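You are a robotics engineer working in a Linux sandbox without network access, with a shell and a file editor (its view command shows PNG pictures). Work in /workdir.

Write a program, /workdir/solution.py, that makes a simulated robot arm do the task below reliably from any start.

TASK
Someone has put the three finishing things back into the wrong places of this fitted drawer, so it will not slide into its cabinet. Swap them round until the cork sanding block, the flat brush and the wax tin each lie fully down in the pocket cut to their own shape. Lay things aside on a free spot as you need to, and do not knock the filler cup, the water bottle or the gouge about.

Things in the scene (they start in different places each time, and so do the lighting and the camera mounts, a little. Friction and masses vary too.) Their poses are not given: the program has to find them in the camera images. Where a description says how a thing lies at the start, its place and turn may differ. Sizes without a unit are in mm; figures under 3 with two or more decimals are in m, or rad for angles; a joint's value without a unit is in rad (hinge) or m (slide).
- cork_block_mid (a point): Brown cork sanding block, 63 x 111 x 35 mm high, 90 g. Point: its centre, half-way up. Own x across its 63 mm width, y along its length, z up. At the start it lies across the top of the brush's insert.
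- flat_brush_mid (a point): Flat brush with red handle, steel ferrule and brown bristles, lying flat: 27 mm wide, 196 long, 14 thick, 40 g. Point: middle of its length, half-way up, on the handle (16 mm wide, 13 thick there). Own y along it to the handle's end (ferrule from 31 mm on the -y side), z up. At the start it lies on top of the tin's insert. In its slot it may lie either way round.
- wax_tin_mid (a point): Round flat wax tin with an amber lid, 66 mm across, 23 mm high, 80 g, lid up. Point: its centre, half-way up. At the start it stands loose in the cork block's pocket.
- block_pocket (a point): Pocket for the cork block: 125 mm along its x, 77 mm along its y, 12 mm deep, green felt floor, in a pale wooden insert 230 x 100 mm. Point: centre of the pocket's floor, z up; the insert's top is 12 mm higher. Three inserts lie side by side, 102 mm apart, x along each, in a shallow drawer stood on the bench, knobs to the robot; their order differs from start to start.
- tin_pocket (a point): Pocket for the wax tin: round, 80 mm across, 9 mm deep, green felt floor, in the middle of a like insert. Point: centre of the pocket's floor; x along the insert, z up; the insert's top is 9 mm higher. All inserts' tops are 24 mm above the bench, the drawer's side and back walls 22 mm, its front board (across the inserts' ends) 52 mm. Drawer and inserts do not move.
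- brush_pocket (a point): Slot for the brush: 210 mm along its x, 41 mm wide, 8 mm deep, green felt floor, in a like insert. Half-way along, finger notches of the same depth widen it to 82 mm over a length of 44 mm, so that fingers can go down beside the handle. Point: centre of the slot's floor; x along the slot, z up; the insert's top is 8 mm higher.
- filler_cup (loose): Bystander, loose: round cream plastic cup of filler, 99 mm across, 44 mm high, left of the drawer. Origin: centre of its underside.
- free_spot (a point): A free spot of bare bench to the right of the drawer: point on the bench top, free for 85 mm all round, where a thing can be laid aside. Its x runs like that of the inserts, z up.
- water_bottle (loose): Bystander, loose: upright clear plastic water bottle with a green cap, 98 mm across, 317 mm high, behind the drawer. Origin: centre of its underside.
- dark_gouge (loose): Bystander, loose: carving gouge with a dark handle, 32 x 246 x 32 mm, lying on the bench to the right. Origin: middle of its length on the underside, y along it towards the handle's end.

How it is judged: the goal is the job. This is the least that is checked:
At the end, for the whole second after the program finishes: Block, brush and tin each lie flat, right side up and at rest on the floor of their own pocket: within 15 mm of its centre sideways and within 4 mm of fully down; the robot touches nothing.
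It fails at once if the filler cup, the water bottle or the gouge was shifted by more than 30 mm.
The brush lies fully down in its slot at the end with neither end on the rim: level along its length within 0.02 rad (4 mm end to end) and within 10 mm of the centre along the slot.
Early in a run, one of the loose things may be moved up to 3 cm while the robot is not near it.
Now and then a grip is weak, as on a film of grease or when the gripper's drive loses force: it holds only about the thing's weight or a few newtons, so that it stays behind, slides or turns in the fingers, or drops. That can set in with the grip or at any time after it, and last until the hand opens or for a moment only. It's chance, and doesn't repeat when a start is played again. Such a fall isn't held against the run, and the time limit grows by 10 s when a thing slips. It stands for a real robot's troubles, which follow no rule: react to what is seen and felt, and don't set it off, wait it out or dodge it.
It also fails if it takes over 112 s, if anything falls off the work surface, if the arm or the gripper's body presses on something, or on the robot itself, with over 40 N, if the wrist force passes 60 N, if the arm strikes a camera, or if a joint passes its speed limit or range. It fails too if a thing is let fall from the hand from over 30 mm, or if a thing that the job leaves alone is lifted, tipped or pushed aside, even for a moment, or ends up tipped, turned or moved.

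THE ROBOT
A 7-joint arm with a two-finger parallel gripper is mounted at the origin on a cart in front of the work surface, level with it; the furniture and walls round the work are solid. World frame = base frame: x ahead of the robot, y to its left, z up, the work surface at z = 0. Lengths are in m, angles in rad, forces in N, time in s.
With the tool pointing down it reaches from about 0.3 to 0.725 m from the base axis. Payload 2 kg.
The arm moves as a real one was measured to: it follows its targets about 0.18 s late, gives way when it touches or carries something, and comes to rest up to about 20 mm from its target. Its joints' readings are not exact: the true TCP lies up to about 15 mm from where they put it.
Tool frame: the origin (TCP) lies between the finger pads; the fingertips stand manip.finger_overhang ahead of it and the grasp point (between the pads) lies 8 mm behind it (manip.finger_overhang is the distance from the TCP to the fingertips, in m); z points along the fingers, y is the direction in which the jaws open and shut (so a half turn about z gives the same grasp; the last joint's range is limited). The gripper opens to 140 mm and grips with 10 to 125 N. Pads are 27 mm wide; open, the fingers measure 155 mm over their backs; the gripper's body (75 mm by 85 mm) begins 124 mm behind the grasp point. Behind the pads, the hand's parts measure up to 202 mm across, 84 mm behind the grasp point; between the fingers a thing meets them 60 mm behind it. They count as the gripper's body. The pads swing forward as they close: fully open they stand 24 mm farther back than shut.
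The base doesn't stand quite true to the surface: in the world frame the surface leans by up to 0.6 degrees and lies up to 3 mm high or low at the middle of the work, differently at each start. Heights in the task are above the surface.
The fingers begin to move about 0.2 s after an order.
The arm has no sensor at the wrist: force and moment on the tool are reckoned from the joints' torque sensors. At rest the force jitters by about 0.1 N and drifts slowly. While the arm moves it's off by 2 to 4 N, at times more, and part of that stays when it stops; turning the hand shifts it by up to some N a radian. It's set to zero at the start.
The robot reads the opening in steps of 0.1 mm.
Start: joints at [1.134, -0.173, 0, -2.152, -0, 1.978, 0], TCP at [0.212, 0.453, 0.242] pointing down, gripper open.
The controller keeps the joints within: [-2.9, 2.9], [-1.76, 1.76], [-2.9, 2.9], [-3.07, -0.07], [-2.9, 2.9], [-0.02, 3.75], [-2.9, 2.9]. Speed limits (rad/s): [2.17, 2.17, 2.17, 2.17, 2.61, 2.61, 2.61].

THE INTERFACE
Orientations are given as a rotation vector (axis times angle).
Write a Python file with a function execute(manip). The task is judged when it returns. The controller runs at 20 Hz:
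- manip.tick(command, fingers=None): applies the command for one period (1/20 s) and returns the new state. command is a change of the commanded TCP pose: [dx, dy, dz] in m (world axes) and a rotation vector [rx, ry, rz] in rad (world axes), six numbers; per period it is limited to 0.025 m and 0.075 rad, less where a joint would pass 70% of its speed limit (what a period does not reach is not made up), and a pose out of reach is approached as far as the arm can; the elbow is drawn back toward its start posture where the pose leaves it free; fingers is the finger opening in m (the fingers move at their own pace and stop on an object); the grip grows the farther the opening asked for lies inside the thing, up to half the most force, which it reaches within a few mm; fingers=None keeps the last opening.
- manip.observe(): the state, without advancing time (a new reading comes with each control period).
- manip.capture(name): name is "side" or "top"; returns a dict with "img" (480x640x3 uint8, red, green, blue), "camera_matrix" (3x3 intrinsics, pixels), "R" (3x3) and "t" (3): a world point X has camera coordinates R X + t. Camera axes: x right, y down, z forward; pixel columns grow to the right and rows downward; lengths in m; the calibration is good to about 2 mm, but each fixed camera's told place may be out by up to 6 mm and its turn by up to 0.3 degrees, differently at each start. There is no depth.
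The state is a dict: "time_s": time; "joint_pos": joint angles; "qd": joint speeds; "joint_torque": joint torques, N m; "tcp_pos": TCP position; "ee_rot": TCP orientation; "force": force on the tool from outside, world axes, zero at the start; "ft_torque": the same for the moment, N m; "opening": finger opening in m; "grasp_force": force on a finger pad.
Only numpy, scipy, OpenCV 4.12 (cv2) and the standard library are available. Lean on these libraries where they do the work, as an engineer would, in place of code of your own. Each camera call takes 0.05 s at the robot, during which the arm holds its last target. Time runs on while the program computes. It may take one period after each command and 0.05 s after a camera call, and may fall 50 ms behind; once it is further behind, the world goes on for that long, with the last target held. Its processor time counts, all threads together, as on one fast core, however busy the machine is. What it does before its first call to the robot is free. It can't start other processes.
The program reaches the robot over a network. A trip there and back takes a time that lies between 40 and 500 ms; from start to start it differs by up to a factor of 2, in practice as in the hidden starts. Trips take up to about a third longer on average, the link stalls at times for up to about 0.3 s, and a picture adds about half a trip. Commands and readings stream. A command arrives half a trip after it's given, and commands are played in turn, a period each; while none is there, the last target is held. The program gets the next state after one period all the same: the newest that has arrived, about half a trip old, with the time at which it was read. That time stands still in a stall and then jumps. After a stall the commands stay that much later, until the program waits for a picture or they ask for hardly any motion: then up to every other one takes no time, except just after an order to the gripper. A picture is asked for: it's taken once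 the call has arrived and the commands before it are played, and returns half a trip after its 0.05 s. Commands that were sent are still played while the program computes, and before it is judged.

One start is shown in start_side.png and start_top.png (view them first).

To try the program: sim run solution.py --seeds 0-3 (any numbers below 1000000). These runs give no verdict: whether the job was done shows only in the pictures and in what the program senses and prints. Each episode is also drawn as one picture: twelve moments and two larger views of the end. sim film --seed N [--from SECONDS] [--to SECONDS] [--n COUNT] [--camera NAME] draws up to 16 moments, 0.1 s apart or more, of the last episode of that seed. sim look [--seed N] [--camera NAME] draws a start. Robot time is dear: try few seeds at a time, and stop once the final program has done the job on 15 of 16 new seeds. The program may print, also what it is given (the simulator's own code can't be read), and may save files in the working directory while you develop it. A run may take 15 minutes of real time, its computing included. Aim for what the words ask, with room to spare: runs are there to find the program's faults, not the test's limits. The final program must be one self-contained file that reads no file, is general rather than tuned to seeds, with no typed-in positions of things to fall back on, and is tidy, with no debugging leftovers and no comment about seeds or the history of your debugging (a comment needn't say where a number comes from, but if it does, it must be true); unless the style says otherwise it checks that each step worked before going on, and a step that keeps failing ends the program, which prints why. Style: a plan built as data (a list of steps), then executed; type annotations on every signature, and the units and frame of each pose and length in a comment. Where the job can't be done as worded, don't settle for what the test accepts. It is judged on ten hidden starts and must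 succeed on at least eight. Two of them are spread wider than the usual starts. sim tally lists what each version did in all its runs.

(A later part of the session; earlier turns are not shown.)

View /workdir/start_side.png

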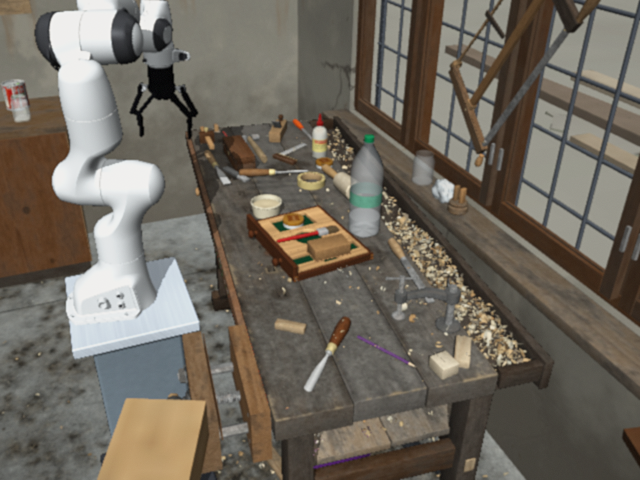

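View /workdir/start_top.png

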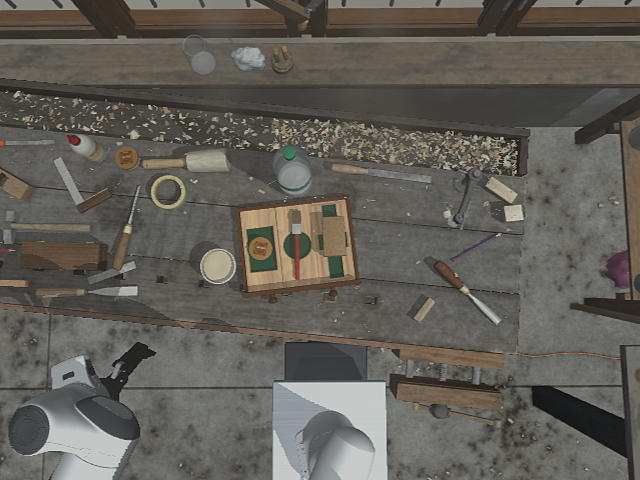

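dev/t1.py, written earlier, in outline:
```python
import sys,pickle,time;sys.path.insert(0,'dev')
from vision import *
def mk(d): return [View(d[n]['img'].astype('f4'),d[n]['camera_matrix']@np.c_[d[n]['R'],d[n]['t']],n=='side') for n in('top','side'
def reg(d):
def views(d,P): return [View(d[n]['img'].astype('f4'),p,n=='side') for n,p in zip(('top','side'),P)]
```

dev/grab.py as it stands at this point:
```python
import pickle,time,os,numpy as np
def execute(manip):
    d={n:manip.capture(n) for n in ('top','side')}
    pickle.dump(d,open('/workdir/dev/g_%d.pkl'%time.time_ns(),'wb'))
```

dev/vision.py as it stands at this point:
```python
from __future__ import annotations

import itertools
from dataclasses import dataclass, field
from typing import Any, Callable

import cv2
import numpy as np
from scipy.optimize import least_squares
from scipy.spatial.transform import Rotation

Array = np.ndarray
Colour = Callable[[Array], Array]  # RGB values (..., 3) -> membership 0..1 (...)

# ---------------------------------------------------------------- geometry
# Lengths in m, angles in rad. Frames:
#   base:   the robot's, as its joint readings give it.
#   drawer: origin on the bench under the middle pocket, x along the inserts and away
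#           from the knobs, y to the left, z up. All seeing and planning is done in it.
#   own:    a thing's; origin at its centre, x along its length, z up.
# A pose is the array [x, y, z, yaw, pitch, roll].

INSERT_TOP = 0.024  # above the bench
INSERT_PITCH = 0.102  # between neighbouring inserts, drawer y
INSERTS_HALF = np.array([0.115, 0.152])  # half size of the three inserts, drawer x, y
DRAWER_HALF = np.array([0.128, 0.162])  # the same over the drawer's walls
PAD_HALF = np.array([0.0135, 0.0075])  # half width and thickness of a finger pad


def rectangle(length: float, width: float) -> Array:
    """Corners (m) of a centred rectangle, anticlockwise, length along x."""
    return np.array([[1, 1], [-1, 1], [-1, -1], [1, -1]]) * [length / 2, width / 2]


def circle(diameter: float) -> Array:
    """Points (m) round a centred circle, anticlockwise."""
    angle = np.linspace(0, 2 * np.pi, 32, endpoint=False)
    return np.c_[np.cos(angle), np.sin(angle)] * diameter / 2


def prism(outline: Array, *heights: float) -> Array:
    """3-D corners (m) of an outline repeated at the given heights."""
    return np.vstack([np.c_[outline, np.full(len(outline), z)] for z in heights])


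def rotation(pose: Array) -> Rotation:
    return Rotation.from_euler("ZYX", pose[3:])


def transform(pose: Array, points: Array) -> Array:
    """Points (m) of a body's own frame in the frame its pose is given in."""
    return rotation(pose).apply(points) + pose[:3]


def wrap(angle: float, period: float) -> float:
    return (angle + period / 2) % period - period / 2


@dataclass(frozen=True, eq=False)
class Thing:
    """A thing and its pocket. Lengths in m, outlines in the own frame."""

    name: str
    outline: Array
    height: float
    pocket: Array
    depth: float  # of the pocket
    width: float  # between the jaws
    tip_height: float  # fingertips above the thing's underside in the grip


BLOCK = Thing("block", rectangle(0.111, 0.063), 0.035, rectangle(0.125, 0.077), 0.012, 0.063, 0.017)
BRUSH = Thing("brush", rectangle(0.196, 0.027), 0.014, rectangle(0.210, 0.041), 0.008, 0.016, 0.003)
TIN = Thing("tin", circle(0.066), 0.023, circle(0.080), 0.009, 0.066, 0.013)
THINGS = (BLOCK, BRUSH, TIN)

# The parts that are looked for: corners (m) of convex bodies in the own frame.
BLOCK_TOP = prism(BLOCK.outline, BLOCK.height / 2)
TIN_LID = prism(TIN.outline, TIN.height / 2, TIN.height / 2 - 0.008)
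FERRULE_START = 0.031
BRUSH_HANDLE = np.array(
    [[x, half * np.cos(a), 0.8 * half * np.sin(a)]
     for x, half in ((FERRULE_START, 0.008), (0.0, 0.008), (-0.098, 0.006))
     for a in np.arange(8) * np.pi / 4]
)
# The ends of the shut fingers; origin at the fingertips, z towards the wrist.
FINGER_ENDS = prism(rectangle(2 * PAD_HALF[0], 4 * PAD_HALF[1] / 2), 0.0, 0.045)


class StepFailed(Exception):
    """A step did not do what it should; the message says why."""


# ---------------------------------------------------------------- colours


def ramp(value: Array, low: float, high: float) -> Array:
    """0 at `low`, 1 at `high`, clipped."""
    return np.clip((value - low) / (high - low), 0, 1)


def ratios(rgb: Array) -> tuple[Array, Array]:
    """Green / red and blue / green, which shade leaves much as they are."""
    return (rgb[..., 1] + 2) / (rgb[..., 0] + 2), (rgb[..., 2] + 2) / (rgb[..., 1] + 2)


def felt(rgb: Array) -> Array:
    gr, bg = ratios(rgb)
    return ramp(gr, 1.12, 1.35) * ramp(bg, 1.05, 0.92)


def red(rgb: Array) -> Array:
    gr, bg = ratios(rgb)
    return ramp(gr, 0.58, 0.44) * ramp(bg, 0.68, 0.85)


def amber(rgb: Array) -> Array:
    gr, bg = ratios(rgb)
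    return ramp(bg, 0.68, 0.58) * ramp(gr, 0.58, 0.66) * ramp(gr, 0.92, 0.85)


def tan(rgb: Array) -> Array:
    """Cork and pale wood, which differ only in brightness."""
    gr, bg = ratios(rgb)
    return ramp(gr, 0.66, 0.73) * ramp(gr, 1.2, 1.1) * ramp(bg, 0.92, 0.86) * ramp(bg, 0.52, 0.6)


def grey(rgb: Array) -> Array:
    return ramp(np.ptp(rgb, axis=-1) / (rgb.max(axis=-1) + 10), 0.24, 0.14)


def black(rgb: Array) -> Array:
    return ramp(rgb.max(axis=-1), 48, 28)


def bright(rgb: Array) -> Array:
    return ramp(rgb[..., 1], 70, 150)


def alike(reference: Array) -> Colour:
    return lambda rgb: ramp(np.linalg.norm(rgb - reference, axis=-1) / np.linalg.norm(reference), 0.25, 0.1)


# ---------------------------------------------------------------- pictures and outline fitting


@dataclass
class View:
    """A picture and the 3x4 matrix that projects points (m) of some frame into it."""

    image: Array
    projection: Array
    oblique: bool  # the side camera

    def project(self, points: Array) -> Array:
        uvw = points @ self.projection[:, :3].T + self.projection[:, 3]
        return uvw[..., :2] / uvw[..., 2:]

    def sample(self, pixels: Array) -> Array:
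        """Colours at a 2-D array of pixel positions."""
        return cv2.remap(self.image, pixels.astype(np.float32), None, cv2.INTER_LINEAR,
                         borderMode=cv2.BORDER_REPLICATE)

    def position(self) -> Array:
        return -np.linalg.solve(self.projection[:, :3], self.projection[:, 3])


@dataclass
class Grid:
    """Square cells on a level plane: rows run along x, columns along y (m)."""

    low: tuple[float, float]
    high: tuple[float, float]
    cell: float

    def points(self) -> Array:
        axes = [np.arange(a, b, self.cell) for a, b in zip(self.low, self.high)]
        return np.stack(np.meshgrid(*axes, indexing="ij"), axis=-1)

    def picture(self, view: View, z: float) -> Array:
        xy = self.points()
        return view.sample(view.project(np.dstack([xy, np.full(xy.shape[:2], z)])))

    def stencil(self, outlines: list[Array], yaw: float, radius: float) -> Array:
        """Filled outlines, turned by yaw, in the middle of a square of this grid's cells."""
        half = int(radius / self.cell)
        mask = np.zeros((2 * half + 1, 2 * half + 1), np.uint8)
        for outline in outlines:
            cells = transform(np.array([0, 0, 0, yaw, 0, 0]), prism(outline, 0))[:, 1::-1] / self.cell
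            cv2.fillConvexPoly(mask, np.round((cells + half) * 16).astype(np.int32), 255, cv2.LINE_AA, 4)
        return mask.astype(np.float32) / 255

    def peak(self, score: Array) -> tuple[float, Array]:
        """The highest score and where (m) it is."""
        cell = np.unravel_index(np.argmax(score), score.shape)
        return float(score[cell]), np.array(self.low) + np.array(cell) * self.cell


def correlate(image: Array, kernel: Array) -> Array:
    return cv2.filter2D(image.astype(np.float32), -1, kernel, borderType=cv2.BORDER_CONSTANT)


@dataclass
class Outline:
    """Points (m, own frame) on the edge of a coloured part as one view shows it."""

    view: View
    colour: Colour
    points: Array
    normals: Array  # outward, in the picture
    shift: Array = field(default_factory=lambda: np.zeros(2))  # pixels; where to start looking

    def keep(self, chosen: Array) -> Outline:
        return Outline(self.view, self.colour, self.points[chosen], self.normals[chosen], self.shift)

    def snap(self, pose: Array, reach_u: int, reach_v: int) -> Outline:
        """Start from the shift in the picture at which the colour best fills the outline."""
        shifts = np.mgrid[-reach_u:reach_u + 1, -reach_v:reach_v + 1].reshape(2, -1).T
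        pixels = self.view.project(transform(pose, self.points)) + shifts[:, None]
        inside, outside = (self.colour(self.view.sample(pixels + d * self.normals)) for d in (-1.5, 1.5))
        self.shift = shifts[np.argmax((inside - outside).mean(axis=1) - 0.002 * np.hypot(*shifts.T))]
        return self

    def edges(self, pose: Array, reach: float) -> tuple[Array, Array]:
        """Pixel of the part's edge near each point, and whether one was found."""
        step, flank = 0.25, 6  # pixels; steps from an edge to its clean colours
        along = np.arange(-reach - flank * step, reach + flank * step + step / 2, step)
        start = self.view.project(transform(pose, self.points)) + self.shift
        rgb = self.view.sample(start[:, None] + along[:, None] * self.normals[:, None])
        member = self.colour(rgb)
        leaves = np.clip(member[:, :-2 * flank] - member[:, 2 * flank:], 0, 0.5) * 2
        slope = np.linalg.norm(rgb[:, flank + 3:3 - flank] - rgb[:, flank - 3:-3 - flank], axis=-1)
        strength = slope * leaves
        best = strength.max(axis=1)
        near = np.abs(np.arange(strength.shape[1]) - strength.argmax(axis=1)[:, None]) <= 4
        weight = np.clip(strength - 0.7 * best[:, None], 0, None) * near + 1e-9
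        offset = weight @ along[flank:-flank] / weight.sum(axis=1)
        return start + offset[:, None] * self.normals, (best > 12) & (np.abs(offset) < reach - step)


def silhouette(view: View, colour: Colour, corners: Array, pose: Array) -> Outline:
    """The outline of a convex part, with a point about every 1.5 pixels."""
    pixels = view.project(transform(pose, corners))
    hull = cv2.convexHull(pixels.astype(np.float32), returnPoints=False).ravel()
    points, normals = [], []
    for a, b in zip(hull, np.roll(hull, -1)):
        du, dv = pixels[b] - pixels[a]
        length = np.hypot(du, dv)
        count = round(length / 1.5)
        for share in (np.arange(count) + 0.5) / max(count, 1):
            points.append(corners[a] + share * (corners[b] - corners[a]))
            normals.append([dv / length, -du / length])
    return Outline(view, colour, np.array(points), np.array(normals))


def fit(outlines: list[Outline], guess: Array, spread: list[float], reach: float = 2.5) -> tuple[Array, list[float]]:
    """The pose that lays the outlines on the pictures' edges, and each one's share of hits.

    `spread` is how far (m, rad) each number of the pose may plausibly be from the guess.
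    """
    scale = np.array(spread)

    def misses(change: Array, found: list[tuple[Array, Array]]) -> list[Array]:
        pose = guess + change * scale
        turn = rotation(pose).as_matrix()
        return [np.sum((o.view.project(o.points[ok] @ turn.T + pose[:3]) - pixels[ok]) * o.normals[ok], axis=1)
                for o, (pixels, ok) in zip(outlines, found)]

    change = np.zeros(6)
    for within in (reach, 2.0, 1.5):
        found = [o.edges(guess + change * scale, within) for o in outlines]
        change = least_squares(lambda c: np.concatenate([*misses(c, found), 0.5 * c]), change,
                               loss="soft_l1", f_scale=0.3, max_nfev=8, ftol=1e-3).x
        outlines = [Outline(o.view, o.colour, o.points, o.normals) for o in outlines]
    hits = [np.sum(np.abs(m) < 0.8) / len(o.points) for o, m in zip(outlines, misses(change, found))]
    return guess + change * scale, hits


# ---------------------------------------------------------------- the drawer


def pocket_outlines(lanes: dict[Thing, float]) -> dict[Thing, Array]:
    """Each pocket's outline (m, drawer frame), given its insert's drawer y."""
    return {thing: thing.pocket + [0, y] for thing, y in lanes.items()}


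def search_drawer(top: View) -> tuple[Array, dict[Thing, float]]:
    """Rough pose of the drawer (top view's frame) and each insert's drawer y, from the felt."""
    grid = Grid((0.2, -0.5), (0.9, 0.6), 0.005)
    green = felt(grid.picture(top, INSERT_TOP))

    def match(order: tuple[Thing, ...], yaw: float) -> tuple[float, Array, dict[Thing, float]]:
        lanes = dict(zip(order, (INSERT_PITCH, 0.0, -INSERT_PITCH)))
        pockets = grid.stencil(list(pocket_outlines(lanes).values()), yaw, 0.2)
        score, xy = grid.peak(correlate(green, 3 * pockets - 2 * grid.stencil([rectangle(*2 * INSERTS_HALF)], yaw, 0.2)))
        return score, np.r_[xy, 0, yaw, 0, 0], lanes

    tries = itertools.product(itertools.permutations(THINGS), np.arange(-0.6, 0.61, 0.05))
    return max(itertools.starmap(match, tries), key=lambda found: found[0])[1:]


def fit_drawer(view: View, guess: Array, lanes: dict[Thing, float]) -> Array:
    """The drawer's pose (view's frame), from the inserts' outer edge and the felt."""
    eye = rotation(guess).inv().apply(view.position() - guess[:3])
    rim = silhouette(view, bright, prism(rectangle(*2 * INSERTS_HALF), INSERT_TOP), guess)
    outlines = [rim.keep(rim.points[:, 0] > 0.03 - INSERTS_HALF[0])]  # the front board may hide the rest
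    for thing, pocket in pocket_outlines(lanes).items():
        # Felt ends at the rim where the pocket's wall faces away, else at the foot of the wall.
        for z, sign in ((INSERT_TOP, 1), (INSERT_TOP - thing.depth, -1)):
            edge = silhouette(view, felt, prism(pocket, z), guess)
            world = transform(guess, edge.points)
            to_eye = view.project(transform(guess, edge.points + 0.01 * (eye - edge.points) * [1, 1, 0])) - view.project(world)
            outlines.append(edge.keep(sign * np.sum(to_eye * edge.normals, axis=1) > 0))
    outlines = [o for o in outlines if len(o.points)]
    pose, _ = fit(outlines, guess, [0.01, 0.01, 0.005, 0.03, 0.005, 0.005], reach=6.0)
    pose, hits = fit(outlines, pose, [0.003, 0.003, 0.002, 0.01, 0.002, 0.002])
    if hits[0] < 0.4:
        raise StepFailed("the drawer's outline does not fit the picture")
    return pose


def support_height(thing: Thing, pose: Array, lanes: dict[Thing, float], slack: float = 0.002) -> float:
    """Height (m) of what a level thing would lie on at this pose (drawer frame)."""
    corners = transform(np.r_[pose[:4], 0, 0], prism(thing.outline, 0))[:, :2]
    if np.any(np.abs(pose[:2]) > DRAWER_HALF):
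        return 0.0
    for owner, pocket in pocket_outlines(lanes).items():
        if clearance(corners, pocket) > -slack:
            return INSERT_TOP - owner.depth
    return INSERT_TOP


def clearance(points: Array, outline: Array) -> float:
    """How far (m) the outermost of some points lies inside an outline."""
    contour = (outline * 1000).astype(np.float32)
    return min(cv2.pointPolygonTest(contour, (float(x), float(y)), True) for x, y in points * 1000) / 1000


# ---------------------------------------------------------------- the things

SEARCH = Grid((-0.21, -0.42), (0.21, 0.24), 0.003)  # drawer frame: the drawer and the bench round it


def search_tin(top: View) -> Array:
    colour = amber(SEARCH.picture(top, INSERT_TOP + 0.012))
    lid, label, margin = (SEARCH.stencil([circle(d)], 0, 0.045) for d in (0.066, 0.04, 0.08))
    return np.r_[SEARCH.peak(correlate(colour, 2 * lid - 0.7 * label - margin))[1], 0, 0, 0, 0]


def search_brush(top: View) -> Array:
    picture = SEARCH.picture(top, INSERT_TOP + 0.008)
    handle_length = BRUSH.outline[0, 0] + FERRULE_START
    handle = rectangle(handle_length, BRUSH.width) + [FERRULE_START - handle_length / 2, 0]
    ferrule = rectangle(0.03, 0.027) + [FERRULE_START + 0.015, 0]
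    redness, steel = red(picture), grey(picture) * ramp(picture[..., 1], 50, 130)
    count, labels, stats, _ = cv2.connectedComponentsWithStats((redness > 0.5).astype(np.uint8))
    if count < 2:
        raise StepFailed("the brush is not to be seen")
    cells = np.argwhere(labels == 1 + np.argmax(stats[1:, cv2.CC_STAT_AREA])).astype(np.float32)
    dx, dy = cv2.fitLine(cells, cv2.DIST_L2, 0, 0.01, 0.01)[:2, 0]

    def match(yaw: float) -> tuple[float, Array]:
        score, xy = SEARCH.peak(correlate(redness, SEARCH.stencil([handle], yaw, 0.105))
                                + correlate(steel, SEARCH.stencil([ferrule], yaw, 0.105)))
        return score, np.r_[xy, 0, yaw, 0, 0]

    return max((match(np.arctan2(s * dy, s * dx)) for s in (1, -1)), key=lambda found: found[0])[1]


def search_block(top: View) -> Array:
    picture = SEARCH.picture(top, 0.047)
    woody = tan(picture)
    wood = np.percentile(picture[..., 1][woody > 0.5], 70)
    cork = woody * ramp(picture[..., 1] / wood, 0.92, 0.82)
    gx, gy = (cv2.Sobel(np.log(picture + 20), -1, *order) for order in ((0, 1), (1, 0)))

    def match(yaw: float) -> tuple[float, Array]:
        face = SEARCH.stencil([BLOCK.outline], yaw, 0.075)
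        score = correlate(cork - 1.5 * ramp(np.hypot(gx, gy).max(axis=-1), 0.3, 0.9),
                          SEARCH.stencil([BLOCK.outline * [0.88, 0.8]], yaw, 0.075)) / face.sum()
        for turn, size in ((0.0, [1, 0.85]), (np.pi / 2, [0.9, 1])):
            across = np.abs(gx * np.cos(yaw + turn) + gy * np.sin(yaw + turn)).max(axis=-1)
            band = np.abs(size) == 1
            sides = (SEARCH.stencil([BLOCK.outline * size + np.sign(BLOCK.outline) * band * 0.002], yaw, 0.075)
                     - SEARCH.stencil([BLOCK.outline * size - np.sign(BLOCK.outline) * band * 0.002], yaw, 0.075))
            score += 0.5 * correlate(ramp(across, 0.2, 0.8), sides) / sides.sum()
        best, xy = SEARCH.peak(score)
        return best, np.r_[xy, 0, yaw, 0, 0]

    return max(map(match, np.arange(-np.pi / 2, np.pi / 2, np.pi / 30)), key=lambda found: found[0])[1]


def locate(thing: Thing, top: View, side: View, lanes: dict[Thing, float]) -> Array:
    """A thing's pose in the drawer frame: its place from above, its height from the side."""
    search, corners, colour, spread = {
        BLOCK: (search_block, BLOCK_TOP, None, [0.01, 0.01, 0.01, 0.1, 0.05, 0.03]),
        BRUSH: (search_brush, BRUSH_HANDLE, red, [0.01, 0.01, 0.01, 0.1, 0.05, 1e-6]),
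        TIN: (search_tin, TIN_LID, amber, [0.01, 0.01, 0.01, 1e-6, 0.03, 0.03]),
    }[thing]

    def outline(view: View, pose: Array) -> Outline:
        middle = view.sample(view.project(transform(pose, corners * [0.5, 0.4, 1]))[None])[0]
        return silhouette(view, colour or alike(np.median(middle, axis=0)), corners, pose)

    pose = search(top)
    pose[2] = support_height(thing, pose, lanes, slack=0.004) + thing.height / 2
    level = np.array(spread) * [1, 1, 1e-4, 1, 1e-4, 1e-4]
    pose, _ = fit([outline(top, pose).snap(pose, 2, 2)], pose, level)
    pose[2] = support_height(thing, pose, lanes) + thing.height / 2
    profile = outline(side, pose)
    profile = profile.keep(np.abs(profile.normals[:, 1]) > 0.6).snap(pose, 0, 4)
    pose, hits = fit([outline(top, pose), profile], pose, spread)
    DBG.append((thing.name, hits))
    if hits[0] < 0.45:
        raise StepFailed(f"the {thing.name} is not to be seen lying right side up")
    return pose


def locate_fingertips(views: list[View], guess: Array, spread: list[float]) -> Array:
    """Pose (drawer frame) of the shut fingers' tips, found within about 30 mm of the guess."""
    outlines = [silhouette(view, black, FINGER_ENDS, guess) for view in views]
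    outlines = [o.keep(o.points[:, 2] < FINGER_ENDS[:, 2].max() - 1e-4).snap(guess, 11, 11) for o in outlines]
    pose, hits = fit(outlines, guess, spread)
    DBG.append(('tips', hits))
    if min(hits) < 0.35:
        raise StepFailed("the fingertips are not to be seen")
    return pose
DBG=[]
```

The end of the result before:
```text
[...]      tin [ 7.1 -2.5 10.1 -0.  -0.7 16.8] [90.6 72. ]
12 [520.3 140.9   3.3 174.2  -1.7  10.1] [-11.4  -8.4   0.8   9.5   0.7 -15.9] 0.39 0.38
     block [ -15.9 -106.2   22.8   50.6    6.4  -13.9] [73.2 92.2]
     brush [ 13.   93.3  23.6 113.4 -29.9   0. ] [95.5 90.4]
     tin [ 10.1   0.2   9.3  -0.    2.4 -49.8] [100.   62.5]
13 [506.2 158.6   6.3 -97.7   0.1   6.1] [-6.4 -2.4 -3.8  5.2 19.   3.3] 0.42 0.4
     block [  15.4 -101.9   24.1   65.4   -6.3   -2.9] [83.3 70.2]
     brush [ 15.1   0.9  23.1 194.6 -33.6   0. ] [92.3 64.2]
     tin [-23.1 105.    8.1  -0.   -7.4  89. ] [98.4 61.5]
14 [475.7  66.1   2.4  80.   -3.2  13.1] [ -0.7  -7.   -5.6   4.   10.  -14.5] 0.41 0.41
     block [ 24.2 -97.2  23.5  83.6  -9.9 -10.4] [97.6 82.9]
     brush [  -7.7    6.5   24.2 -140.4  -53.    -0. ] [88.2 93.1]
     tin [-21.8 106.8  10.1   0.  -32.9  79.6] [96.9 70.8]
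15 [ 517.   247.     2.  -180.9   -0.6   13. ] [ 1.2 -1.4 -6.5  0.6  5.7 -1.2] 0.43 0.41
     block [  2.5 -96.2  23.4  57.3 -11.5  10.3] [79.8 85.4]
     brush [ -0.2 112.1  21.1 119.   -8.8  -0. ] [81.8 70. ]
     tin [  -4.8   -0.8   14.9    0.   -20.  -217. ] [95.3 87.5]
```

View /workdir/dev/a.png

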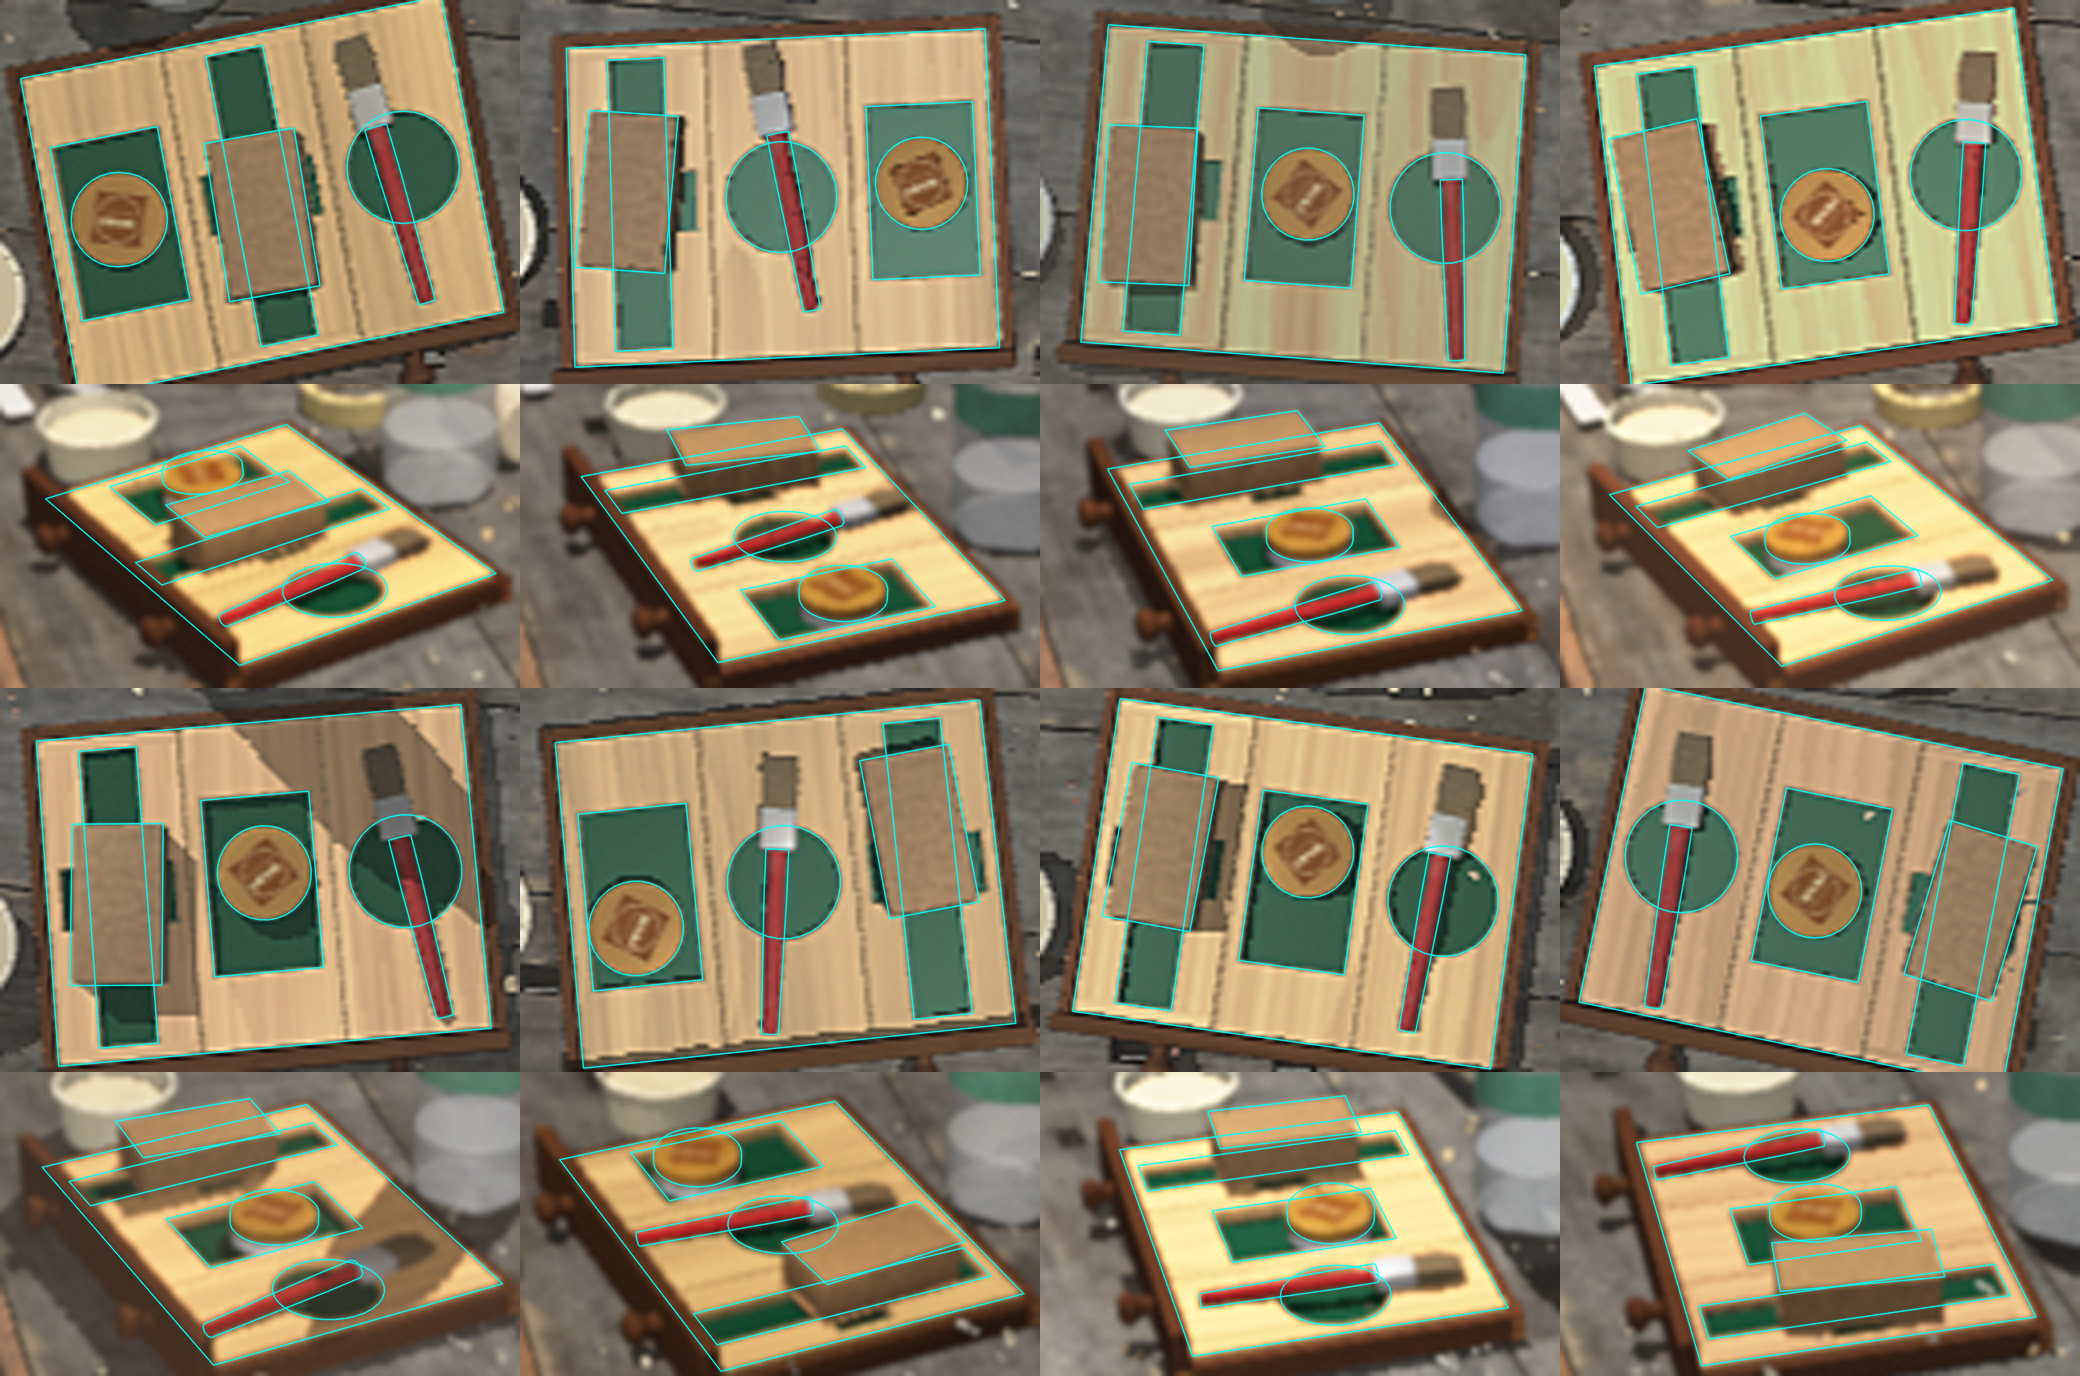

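```bash
cd /workdir; sed -i 's/pose, _ = fit(outlines, guess, \[0.01, 0.01, 0.005, 0.03, 0.005, 0.005\], reach=6.0)/tilt = 0.001 if view.oblique else 1e-6\n    pose, _ = fit(outlines, guess, [0.01, 0.01, 0.004, 0.03, tilt, tilt], reach=6.0)/; s/\[0.003, 0.003, 0.002, 0.01, 0.002, 0.002\]/[0.003, 0.003, 0.002, 0.01, tilt, tilt]/' dev/vision.py
cat > dev/arm.py <<'E'


# ---------------------------------------------------------------- the arm

PERIOD = 0.05  # s
ARM_LAG = 0.2  # s from a target's arrival to the arm's following it
LINK = 0.1  # m, the links on which the pads swing
CONTACT_FORCE = 4.0  # N
CRASH_FORCE = 25.0  # N
CREEP = 0.025  # m/s when feeling for contact


def pad_setback(opening: float) -> float:
    """How far (m) the pads stand behind their shut position at this opening (m)."""
    return LINK * (1 - np.sqrt(1 - (opening / (2 * LINK) - 0.049) ** 2))


class Arm:
    """Moves the point where the shut fingertips are; poses are in the base frame.

    Friction leaves the arm short of its target, so a trim is learnt from the readings
    whenever it moves slowly, and is added to the target.
    """

    DOWN = Rotation.from_euler("x", np.pi)  # the tool frame at zero yaw, pitch and roll

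    def __init__(self, manip: Any) -> None:
        self.manip = manip
        self.state = manip.observe()
        self.goal = self.pose()
        self.sent = self.goal.copy()
        self.trim = np.zeros(6)
        self.history = [self.goal]
        self.lag = ARM_LAG  # s from a command to its showing in the readings
        self.fingers: float | None = None

    def pose(self) -> Array:
        tool = Rotation.from_rotvec(self.state["ee_rot"])
        tips = self.state["tcp_pos"] + tool.apply([0, 0, self.manip.finger_overhang])
        return np.r_[tips, (tool * self.DOWN.inv()).as_euler("ZYX")]

    def tick(self, goal: Array, learn: Any = 0.0) -> None:
        """One period towards the goal; `learn` says which of the six trims may change."""
        self.goal = goal
        self.history.append(goal)
        due = self.history[max(0, len(self.history) - 2 - round(self.lag / PERIOD))]
        self.trim += learn * 0.6 * PERIOD / self.lag * (due - self.pose())
        self.trim = np.clip(self.trim, -MAX_TRIM, MAX_TRIM)
        target = goal + self.trim
        wrist = np.array([[0, 0, self.manip.finger_overhang]])
        step = transform(target, wrist)[0] - transform(self.sent, wrist)[0]
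        turn = (rotation(target) * rotation(self.sent).inv()).as_rotvec()
        self.state = self.manip.tick(np.r_[step, turn], self.fingers)
        self.sent = target
        LOG.append((goal,self.trim.copy(),self.pose(),self.state))

    def wait(self, seconds: float) -> None:
        for _ in range(round(seconds / PERIOD)):
            self.tick(self.goal)

    def move(self, goal: Array, speed: float = 0.3, watch: Callable[[], None] = lambda: None) -> None:
        """A smooth straight move with this peak speed (m/s); `watch` may raise to stop it."""
        start = self.goal
        distance, angle = np.linalg.norm((goal - start)[:3]), np.linalg.norm((goal - start)[3:])
        seconds = max(1.5 * distance / speed, 1.5 * angle / 1.0, np.sqrt(6 * distance / 1.2), 0.2)
        for share in np.linspace(0, 1, int(seconds / PERIOD) + 2)[1:]:
            self.tick(start + share * share * (3 - 2 * share) * (goal - start))
            watch()

    def settle(self, tolerance: float = 0.001, timeout: float = 2.0) -> None:
        """Trim until the hand is still and within the tolerance (m) of its goal."""
        self.wait(self.lag + 0.1)
        for _ in range(round(timeout / PERIOD)):
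            before = self.pose()
            self.tick(self.goal, 1.0)
            now = self.pose()
            weights = np.array([1, 1, 0.6, 0.08, 0.04, 0.04])
            if np.abs((now - self.goal) * weights).max() < tolerance and np.abs(now - before)[:3].max() < tolerance / 4:
                return

    def lower(self, z: float) -> bool:
        """Creep down to height z (m); stop and ease off, returning True, on touching something."""
        free = self.state["force"][2]
        for _ in range(round((self.goal[2] - z) / CREEP / PERIOD + self.lag / PERIOD) + 30):
            arrived = self.goal[2] <= z
            self.tick(np.r_[self.goal[:2], max(z, self.goal[2] - CREEP * PERIOD), self.goal[3:]],
                      np.array([1, 1, arrived, 1, 1, 1]))
            if self.state["force"][2] - free > CONTACT_FORCE:
                self.move(np.r_[self.goal[:2], self.pose()[2], self.goal[3:]])
                return True
            if arrived and self.pose()[2] < z + 0.001:
                break
        return False
MAX_TRIM=np.array([.02,.02,.02,.04,.04,.04])
LOG=[]
E
cat > dev/e2b.py <<'E'
import pickle,time
def execute(m):
    np.set_printoptions(suppress=True,linewidth=200,precision=1)
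    arm=Arm(m);pics=[]
    def snap():
        t=m.observe()['time_s'];d={n:m.capture(n) for n in('top','side')};arm.state=m.observe();pics.append((d,arm.pose(),arm.state));return d,arm.state['time_s']-t
    d,dt=snap();print('two captures',dt)
    arm.lag=ARM_LAG+(dt-.1)/3
    top=View(d['top']['img'].astype('f4'),d['top']['camera_matrix']@np.c_[d['top']['R'],d['top']['t']],False)
    g,lanes=search_drawer(top);D=fit_drawer(top,g,lanes);D[2]=0
    def W(x,y,z,p=0): return np.r_[transform(D,np.array([x,y,z])),D[3],p,0]
    arm.fingers=0
    def go(*a):
        arm.move(W(*a));t=arm.state['time_s'];arm.settle();print(a,round(arm.state['time_s']-t,2),(arm.pose()-arm.goal)*1e3,arm.trim*1e3)
    for y in(.1,0,-.1):
        go(0,y,.09,-.5);snap()
    for y in(-.1,0,.1):
        go(0,y,.09,0);snap()
    for y in(.051,-.051):
        arm.move(W(-.075,y,.09));go(-.075,y,.05);t=arm.state['time_s'];print(arm.lower(0),round(arm.state['time_s']-t,2),(arm.pose()-arm.goal)*1e3,arm.pose()[2]*1e3);arm.wait(.5);print(arm.state['force']);snap();arm.move(W(-.075,y,.09))
    pickle.dump((LOG,pics),open('/workdir/dev/g_%d.pkl'%time.time_ns(),'wb'))
E
cat dev/vision.py dev/arm.py dev/e2b.py > dev/e2.py
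for s in 1 4 11; do sim run dev/e2.py --seeds $s; mv dev/g_*.pkl dev/c$s.pkl; done
cat > dev/t2.py <<'E'
from t1 import *
ims=[]
for s in (1,4,11):
    log,pics=pickle.load(open(f'dev/c{s}.pkl','rb'))
    a,b,lanes,P=reg(pics[0][0]);print(s,a*1e3,b*1e3);D=a.copy();D[2]=0
    for d,pose,st in pics[1:]:
        vs=views(d,P);g=np.r_[rotation(D).inv().apply(pose[:3]-D[:3]),pose[3]-D[3],pose[4:]];DBG.clear()
        try:
            if g[4]<-.2:p=locate_fingertips(vs,g,[.02,.02,.02,1e-4,1e-4,1e-4]);o=p-g
            else: g2=g+o;p=locate_fingertips(vs[1:],g2,[.02,1e-5,.02,1e-4,1e-4,1e-4])
        except StepFailed as e: print(e);p=g
        print(g*1e3,(p-g)[:3]*1e3,np.array(DBG[0][1])*100)
        if g[4]<-.2 or g[2]<.05: ims.append(draw(vs,[transform(p,FINGER_ENDS)],p[:3],W=80,k=4))
cv2.imwrite('dev/a.png',np.vstack([np.hstack(ims[i:i+5]) for i in(0,5,10)])[...,::-1])
E
python3 dev/t2.py
```

View /workdir/dev/a.png

```text
seed 1: ran (32.15 s, 0.36 s of it while the program computed)
  peaks (forces smoothed over 0.04 s; joint_speed as a share of its limit): {'wrist_N': 11.38, 'joint_speed': 0.6}
  printed:
    two captures 0.2417
    (0, 0.1, 0.09, -0.5) 1.55 [ 0.4  1.  -0.2 -2.  -1.1  2.2] [  6.3   6.7   1.9  -4.5 -12.7  21.4]
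    (0, 0, 0.09, -0.5) 2.35 [-2.1 -0.9  2.2  3.9 -3.2  0.9] [ 1.2  0.4  2.7 -3.5 -1.7  5.4]
    (0, -0.1, 0.09, -0.5) 1.24 [-0.8  0.3  0.7  0.5 -1.2  3. ] [ -1.1   0.1   8.9   4.3 -23.7   9.7]
    (0, -0.1, 0.09, 0) 2.35 [ 1.4  1.5 -2.2  0.1  6.7  4. ] [-2.7  1.9  6.2  8.3  5.8 15.6]
    (0, 0, 0.09, 0) 2.35 [ 1.7 -0.7 -1.3 -2.9  1.9 -2.9] [ -0.1  -4.4   4.6  -2.2   8.  -15. ]
    (0, 0.1, 0.09, 0) 1.2 [ 0.8 -0.9 -0.3 -1.5  1.3  1.7] [  4.   -3.4   1.4  -7.6   7.9 -20.1]
    (-0.075, 0.051, 0.05) 2.2 [ 1.  -0.8  0.9  3.7 -7.1 -0.9] [-2.5  0.6  4.6  1.2 -6.5 19.6]
    True 1.5 [-0.8 -0.4 -0.  -1.6  0.   2. ] 30.770038723279868
    [-5.  -0.8  4. ]
    (-0.075, -0.051, 0.05) 1.7 [-0.7 -0.6 -1.   0.8 -1.1  0.9] [  1.4   3.1  -3.    6.9 -10.5  18.7]
    True 1.45 [ 0.7  0.4 -0.1 -0.5 -0.1  0.5] 30.276081292949993
    [-5.  -0.6  5.4]
seed 1 drawn, picture: /workdir/pics/film_20_1.png
1 run
seed 4: ran (33.61 s, 0.33 s of it while the program computed)
  peaks (forces smoothed over 0.04 s; joint_speed as a share of its limit): {'wrist_N': 11.18, 'joint_speed': 0.55}
  printed:
    two captures 0.2917
    (0, 0.1, 0.09, -0.5) 2.35 [  2.2  -1.5  -0.1 -11.4  -0.8   4.6] [ 5.6  3.2  1.7 -0.4 -4.3 21.5]
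    (0, 0, 0.09, -0.5) 2.35 [-1.3 -0.3  1.8  0.2 -4.5  2.4] [  2.8  -3.4   4.   12.5 -12.8   1.6]
    (0, -0.1, 0.09, -0.5) 1.15 [ 0.  -0.4 -0.2  7.   0.2 -4.2] [  0.5   3.    7.3  10.7 -24.7  16.6]
    (0, -0.1, 0.09, 0) 2.36 [ 1.8 -0.8  0.8 -0.2  4.9 -3.3] [-1.8  2.3  2.2  7.3 10.6 15.9]
    (0, 0, 0.09, 0) 1.44 [ 0.3  0.5  0.2 -7.8  3.3 -0.7] [  7.    3.9   0.2 -21.9  -0.   10.4]
    (0, 0.1, 0.09, 0) 1.93 [ 0.9  0.1 -0.7 -6.1  2.4 -2.4] [-5.1  2.8  8.2  8.8 17.9 13.2]
    (-0.075, 0.051, 0.05) 2.34 [ 1.   0.8 -2.3  0.4 -0.4  2.1] [ 0.5  3.5  1.3  5.9 -3.1 21.5]
    True 1.4 [-1.5 -0.  -0.1  0.5  0.4  2.1] 32.91655679012225
    [-0.5  4.4  5. ]
    (-0.075, -0.051, 0.05) 1.51 [ 0.6 -0.   0.9  0.8 -1.8  1.7] [  5.8  -5.2  -1.7  18.4 -16.9  -8.1]
    True 1.24 [ 0.7 -1.6  0.1  3.3 -1.5 -6.4] 32.848484692121204
    [-1.8  5.9  4.4]
seed 4 drawn, picture: /workdir/pics/film_21_4.png
1 run
seed 11: ran (30.66 s, 0.33 s of it while the program computed)
  peaks (forces smoothed over 0.04 s; joint_speed as a share of its limit): {'wrist_N': 10.28, 'joint_speed': 0.56}
  printed:
    two captures 0.2917
    (0, 0.1, 0.09, -0.5) 1.14 [ 0.2 -0.3  1.2 -0.6 -2.8 -1.8] [  7.2   6.2   3.1  -5.5 -15.5  20.2]
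    (0, 0, 0.09, -0.5) 2.35 [-1.5  0.4  2.2 -1.7 -7.1  5.7] [ 0.1 -1.5  2.4  3.5  2.4 -3.8]
    (0, -0.1, 0.09, -0.5) 1.3 [-0.  -0.1  0.4  0.4  1.7 -0.2] [  4.4   1.3   8.3   1.8 -16.5  11.9]
    (0, -0.1, 0.09, 0) 1.41 [-0.6 -0.5 -1.2  0.9  5.2 -1.7] [ 0.4  1.6  0.6  8.3 20.  14.5]
    (0, 0, 0.09, 0) 1.0 [ 0.4 -0.3 -1.   7.2  5.3  1.5] [ -0.4   3.5   2.1 -22.   12.   11.3]
    (0, 0.1, 0.09, 0) 0.49 [-0.5  0.9  0.  -5.3 -5.2  0.7] [ -0.2   3.6   1.9 -20.3  14.   11. ]
    (-0.075, 0.051, 0.05) 2.35 [ 1.2 -0.4 -2.   3.7 -1.7  3.7] [  0.8  -1.9   4.7   5.5 -18.3   5.2]
    True 1.96 [-2.2 -0.1  0.1 -5.7 -1.   1.3] 25.420954656403108
    [-6.5 -0.2  5.7]
    (-0.075, -0.051, 0.05) 1.74 [-0.8 -0.9 -0.5  5.1 -0.2 -3.2] [  2.8   1.9  -2.2   6.6 -13.9  12.9]
    True 1.55 [ 0.3  0.  -0.  -0.1  0.2  0.7] 25.71016564490287
    [-4.1 -0.9  6.3]
seed 11 drawn, picture: /workdir/pics/film_22_11.png
1 run
1 [511.5 237.2   3.5 177.6   0.    0. ] [514.8 211.6   4.7 172.9   2.8   2. ]
[   0.7  100.6   89.6   -2.4 -500.8    2.1] [-8.3  0.9 -6.4] [75.  95.8]
[  -2.4   -0.7   91.7    4.3 -502.5    0.1] [-8.   1.6 -6.3] [85.  83.3]
[  -1.   -99.9   91.1    0.8 -502.1    2. ] [-9.9  3.1 -5.8] [60.  87.5]
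[  2.6 -98.4  89.9   0.1   2.9   5.6] [-16.5   3.1   0.7] [84.]
[ 1.6 -1.  88.7 -2.9  1.9 -2.9] [-14.7   3.1  15.7] [72.]
[ 1.1 99.2 89.2 -1.9  1.4  1.4] [-15.    3.1  -3. ] [100.]
[-75.8  50.8  30.9  -1.6  -0.2   2.1] [-12.3   3.1  -0. ] [78.3]
[-74.1 -50.8  30.4  -1.   -0.2   1.1] [-14.7   3.1   1. ] [76.]
4 [ 452.6   82.6    2.9 -173.4    0.    -0. ] [ 451.8   73.8    7.5 -169.     8.9    3.3]
[   2.5   98.9   90.   -12.2 -500.5    5.4] [-10.3  -6.1  -9. ] [77.3 88.5]
[  -1.1   -0.9   91.8   -0.6 -504.5    2.4] [-11.   -5.1  -7.8] [68.2 84.6]
[  -0.6 -100.    90.8    6.2 -502.6   -2.1] [-12.   -3.2  -9.1] [63.6 92.6]
[   1.2 -100.6   90.8   -0.1    5.5   -2.7] [-16.4  -3.2  -3.2] [100.]
[ 0.5  0.6 89.6 -8.5  3.9 -2.3] [-16.1  -3.2  -4.3] [92.3]
[  1.  101.   91.3  -0.    0.5  -0.5] [-15.7  -3.2  -7. ] [96.2]
[-76.5  50.7  33.    0.5   0.3   2.2] [-14.9  -3.2  -6.6] [84.6]
[-74.  -52.4  32.9   5.1  -2.4  -8.6] [-16.1  -3.2  -4.4] [96.2]
11 [475.8  95.2  -2.4  97.   -0.   -0. ] [478.2  87.1   8.7 105.1   0.1   1.8]
[   1.3  100.4   90.4   -1.9 -502.8    2. ] [-13.3  -6.4  -0. ] [90.  66.7]
[  -2.2   -0.4   91.3   -2.9 -503.9    3.9] [-13.9  -4.4  -0.2] [65.  58.3]
[   0.1 -100.2   90.8    0.2 -499.     0.3] [-15.8  -2.   -0. ] [70. 50.]
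[   0.  -100.5   88.6    0.9    5.5   -2.3] [-19.6  -2.    5.3] [53.8]
the fingertips are not to be seen
[ 0.3  0.9 89.  -6.5  5.1  0.6] [0. 0. 0.] [34.6]
[  0.4 101.2  90.   -5.3  -5.5   0.8] [-16.3  -2.   25.1] [42.3]
[-76.9  51.1  25.6  -5.6  -1.5   1.3] [-15.5  -2.   37.4] [50.]
[-74.7 -51.   25.8   0.1  -0.   -0.2] [-16.2  -2.    4.9] [50.]
```

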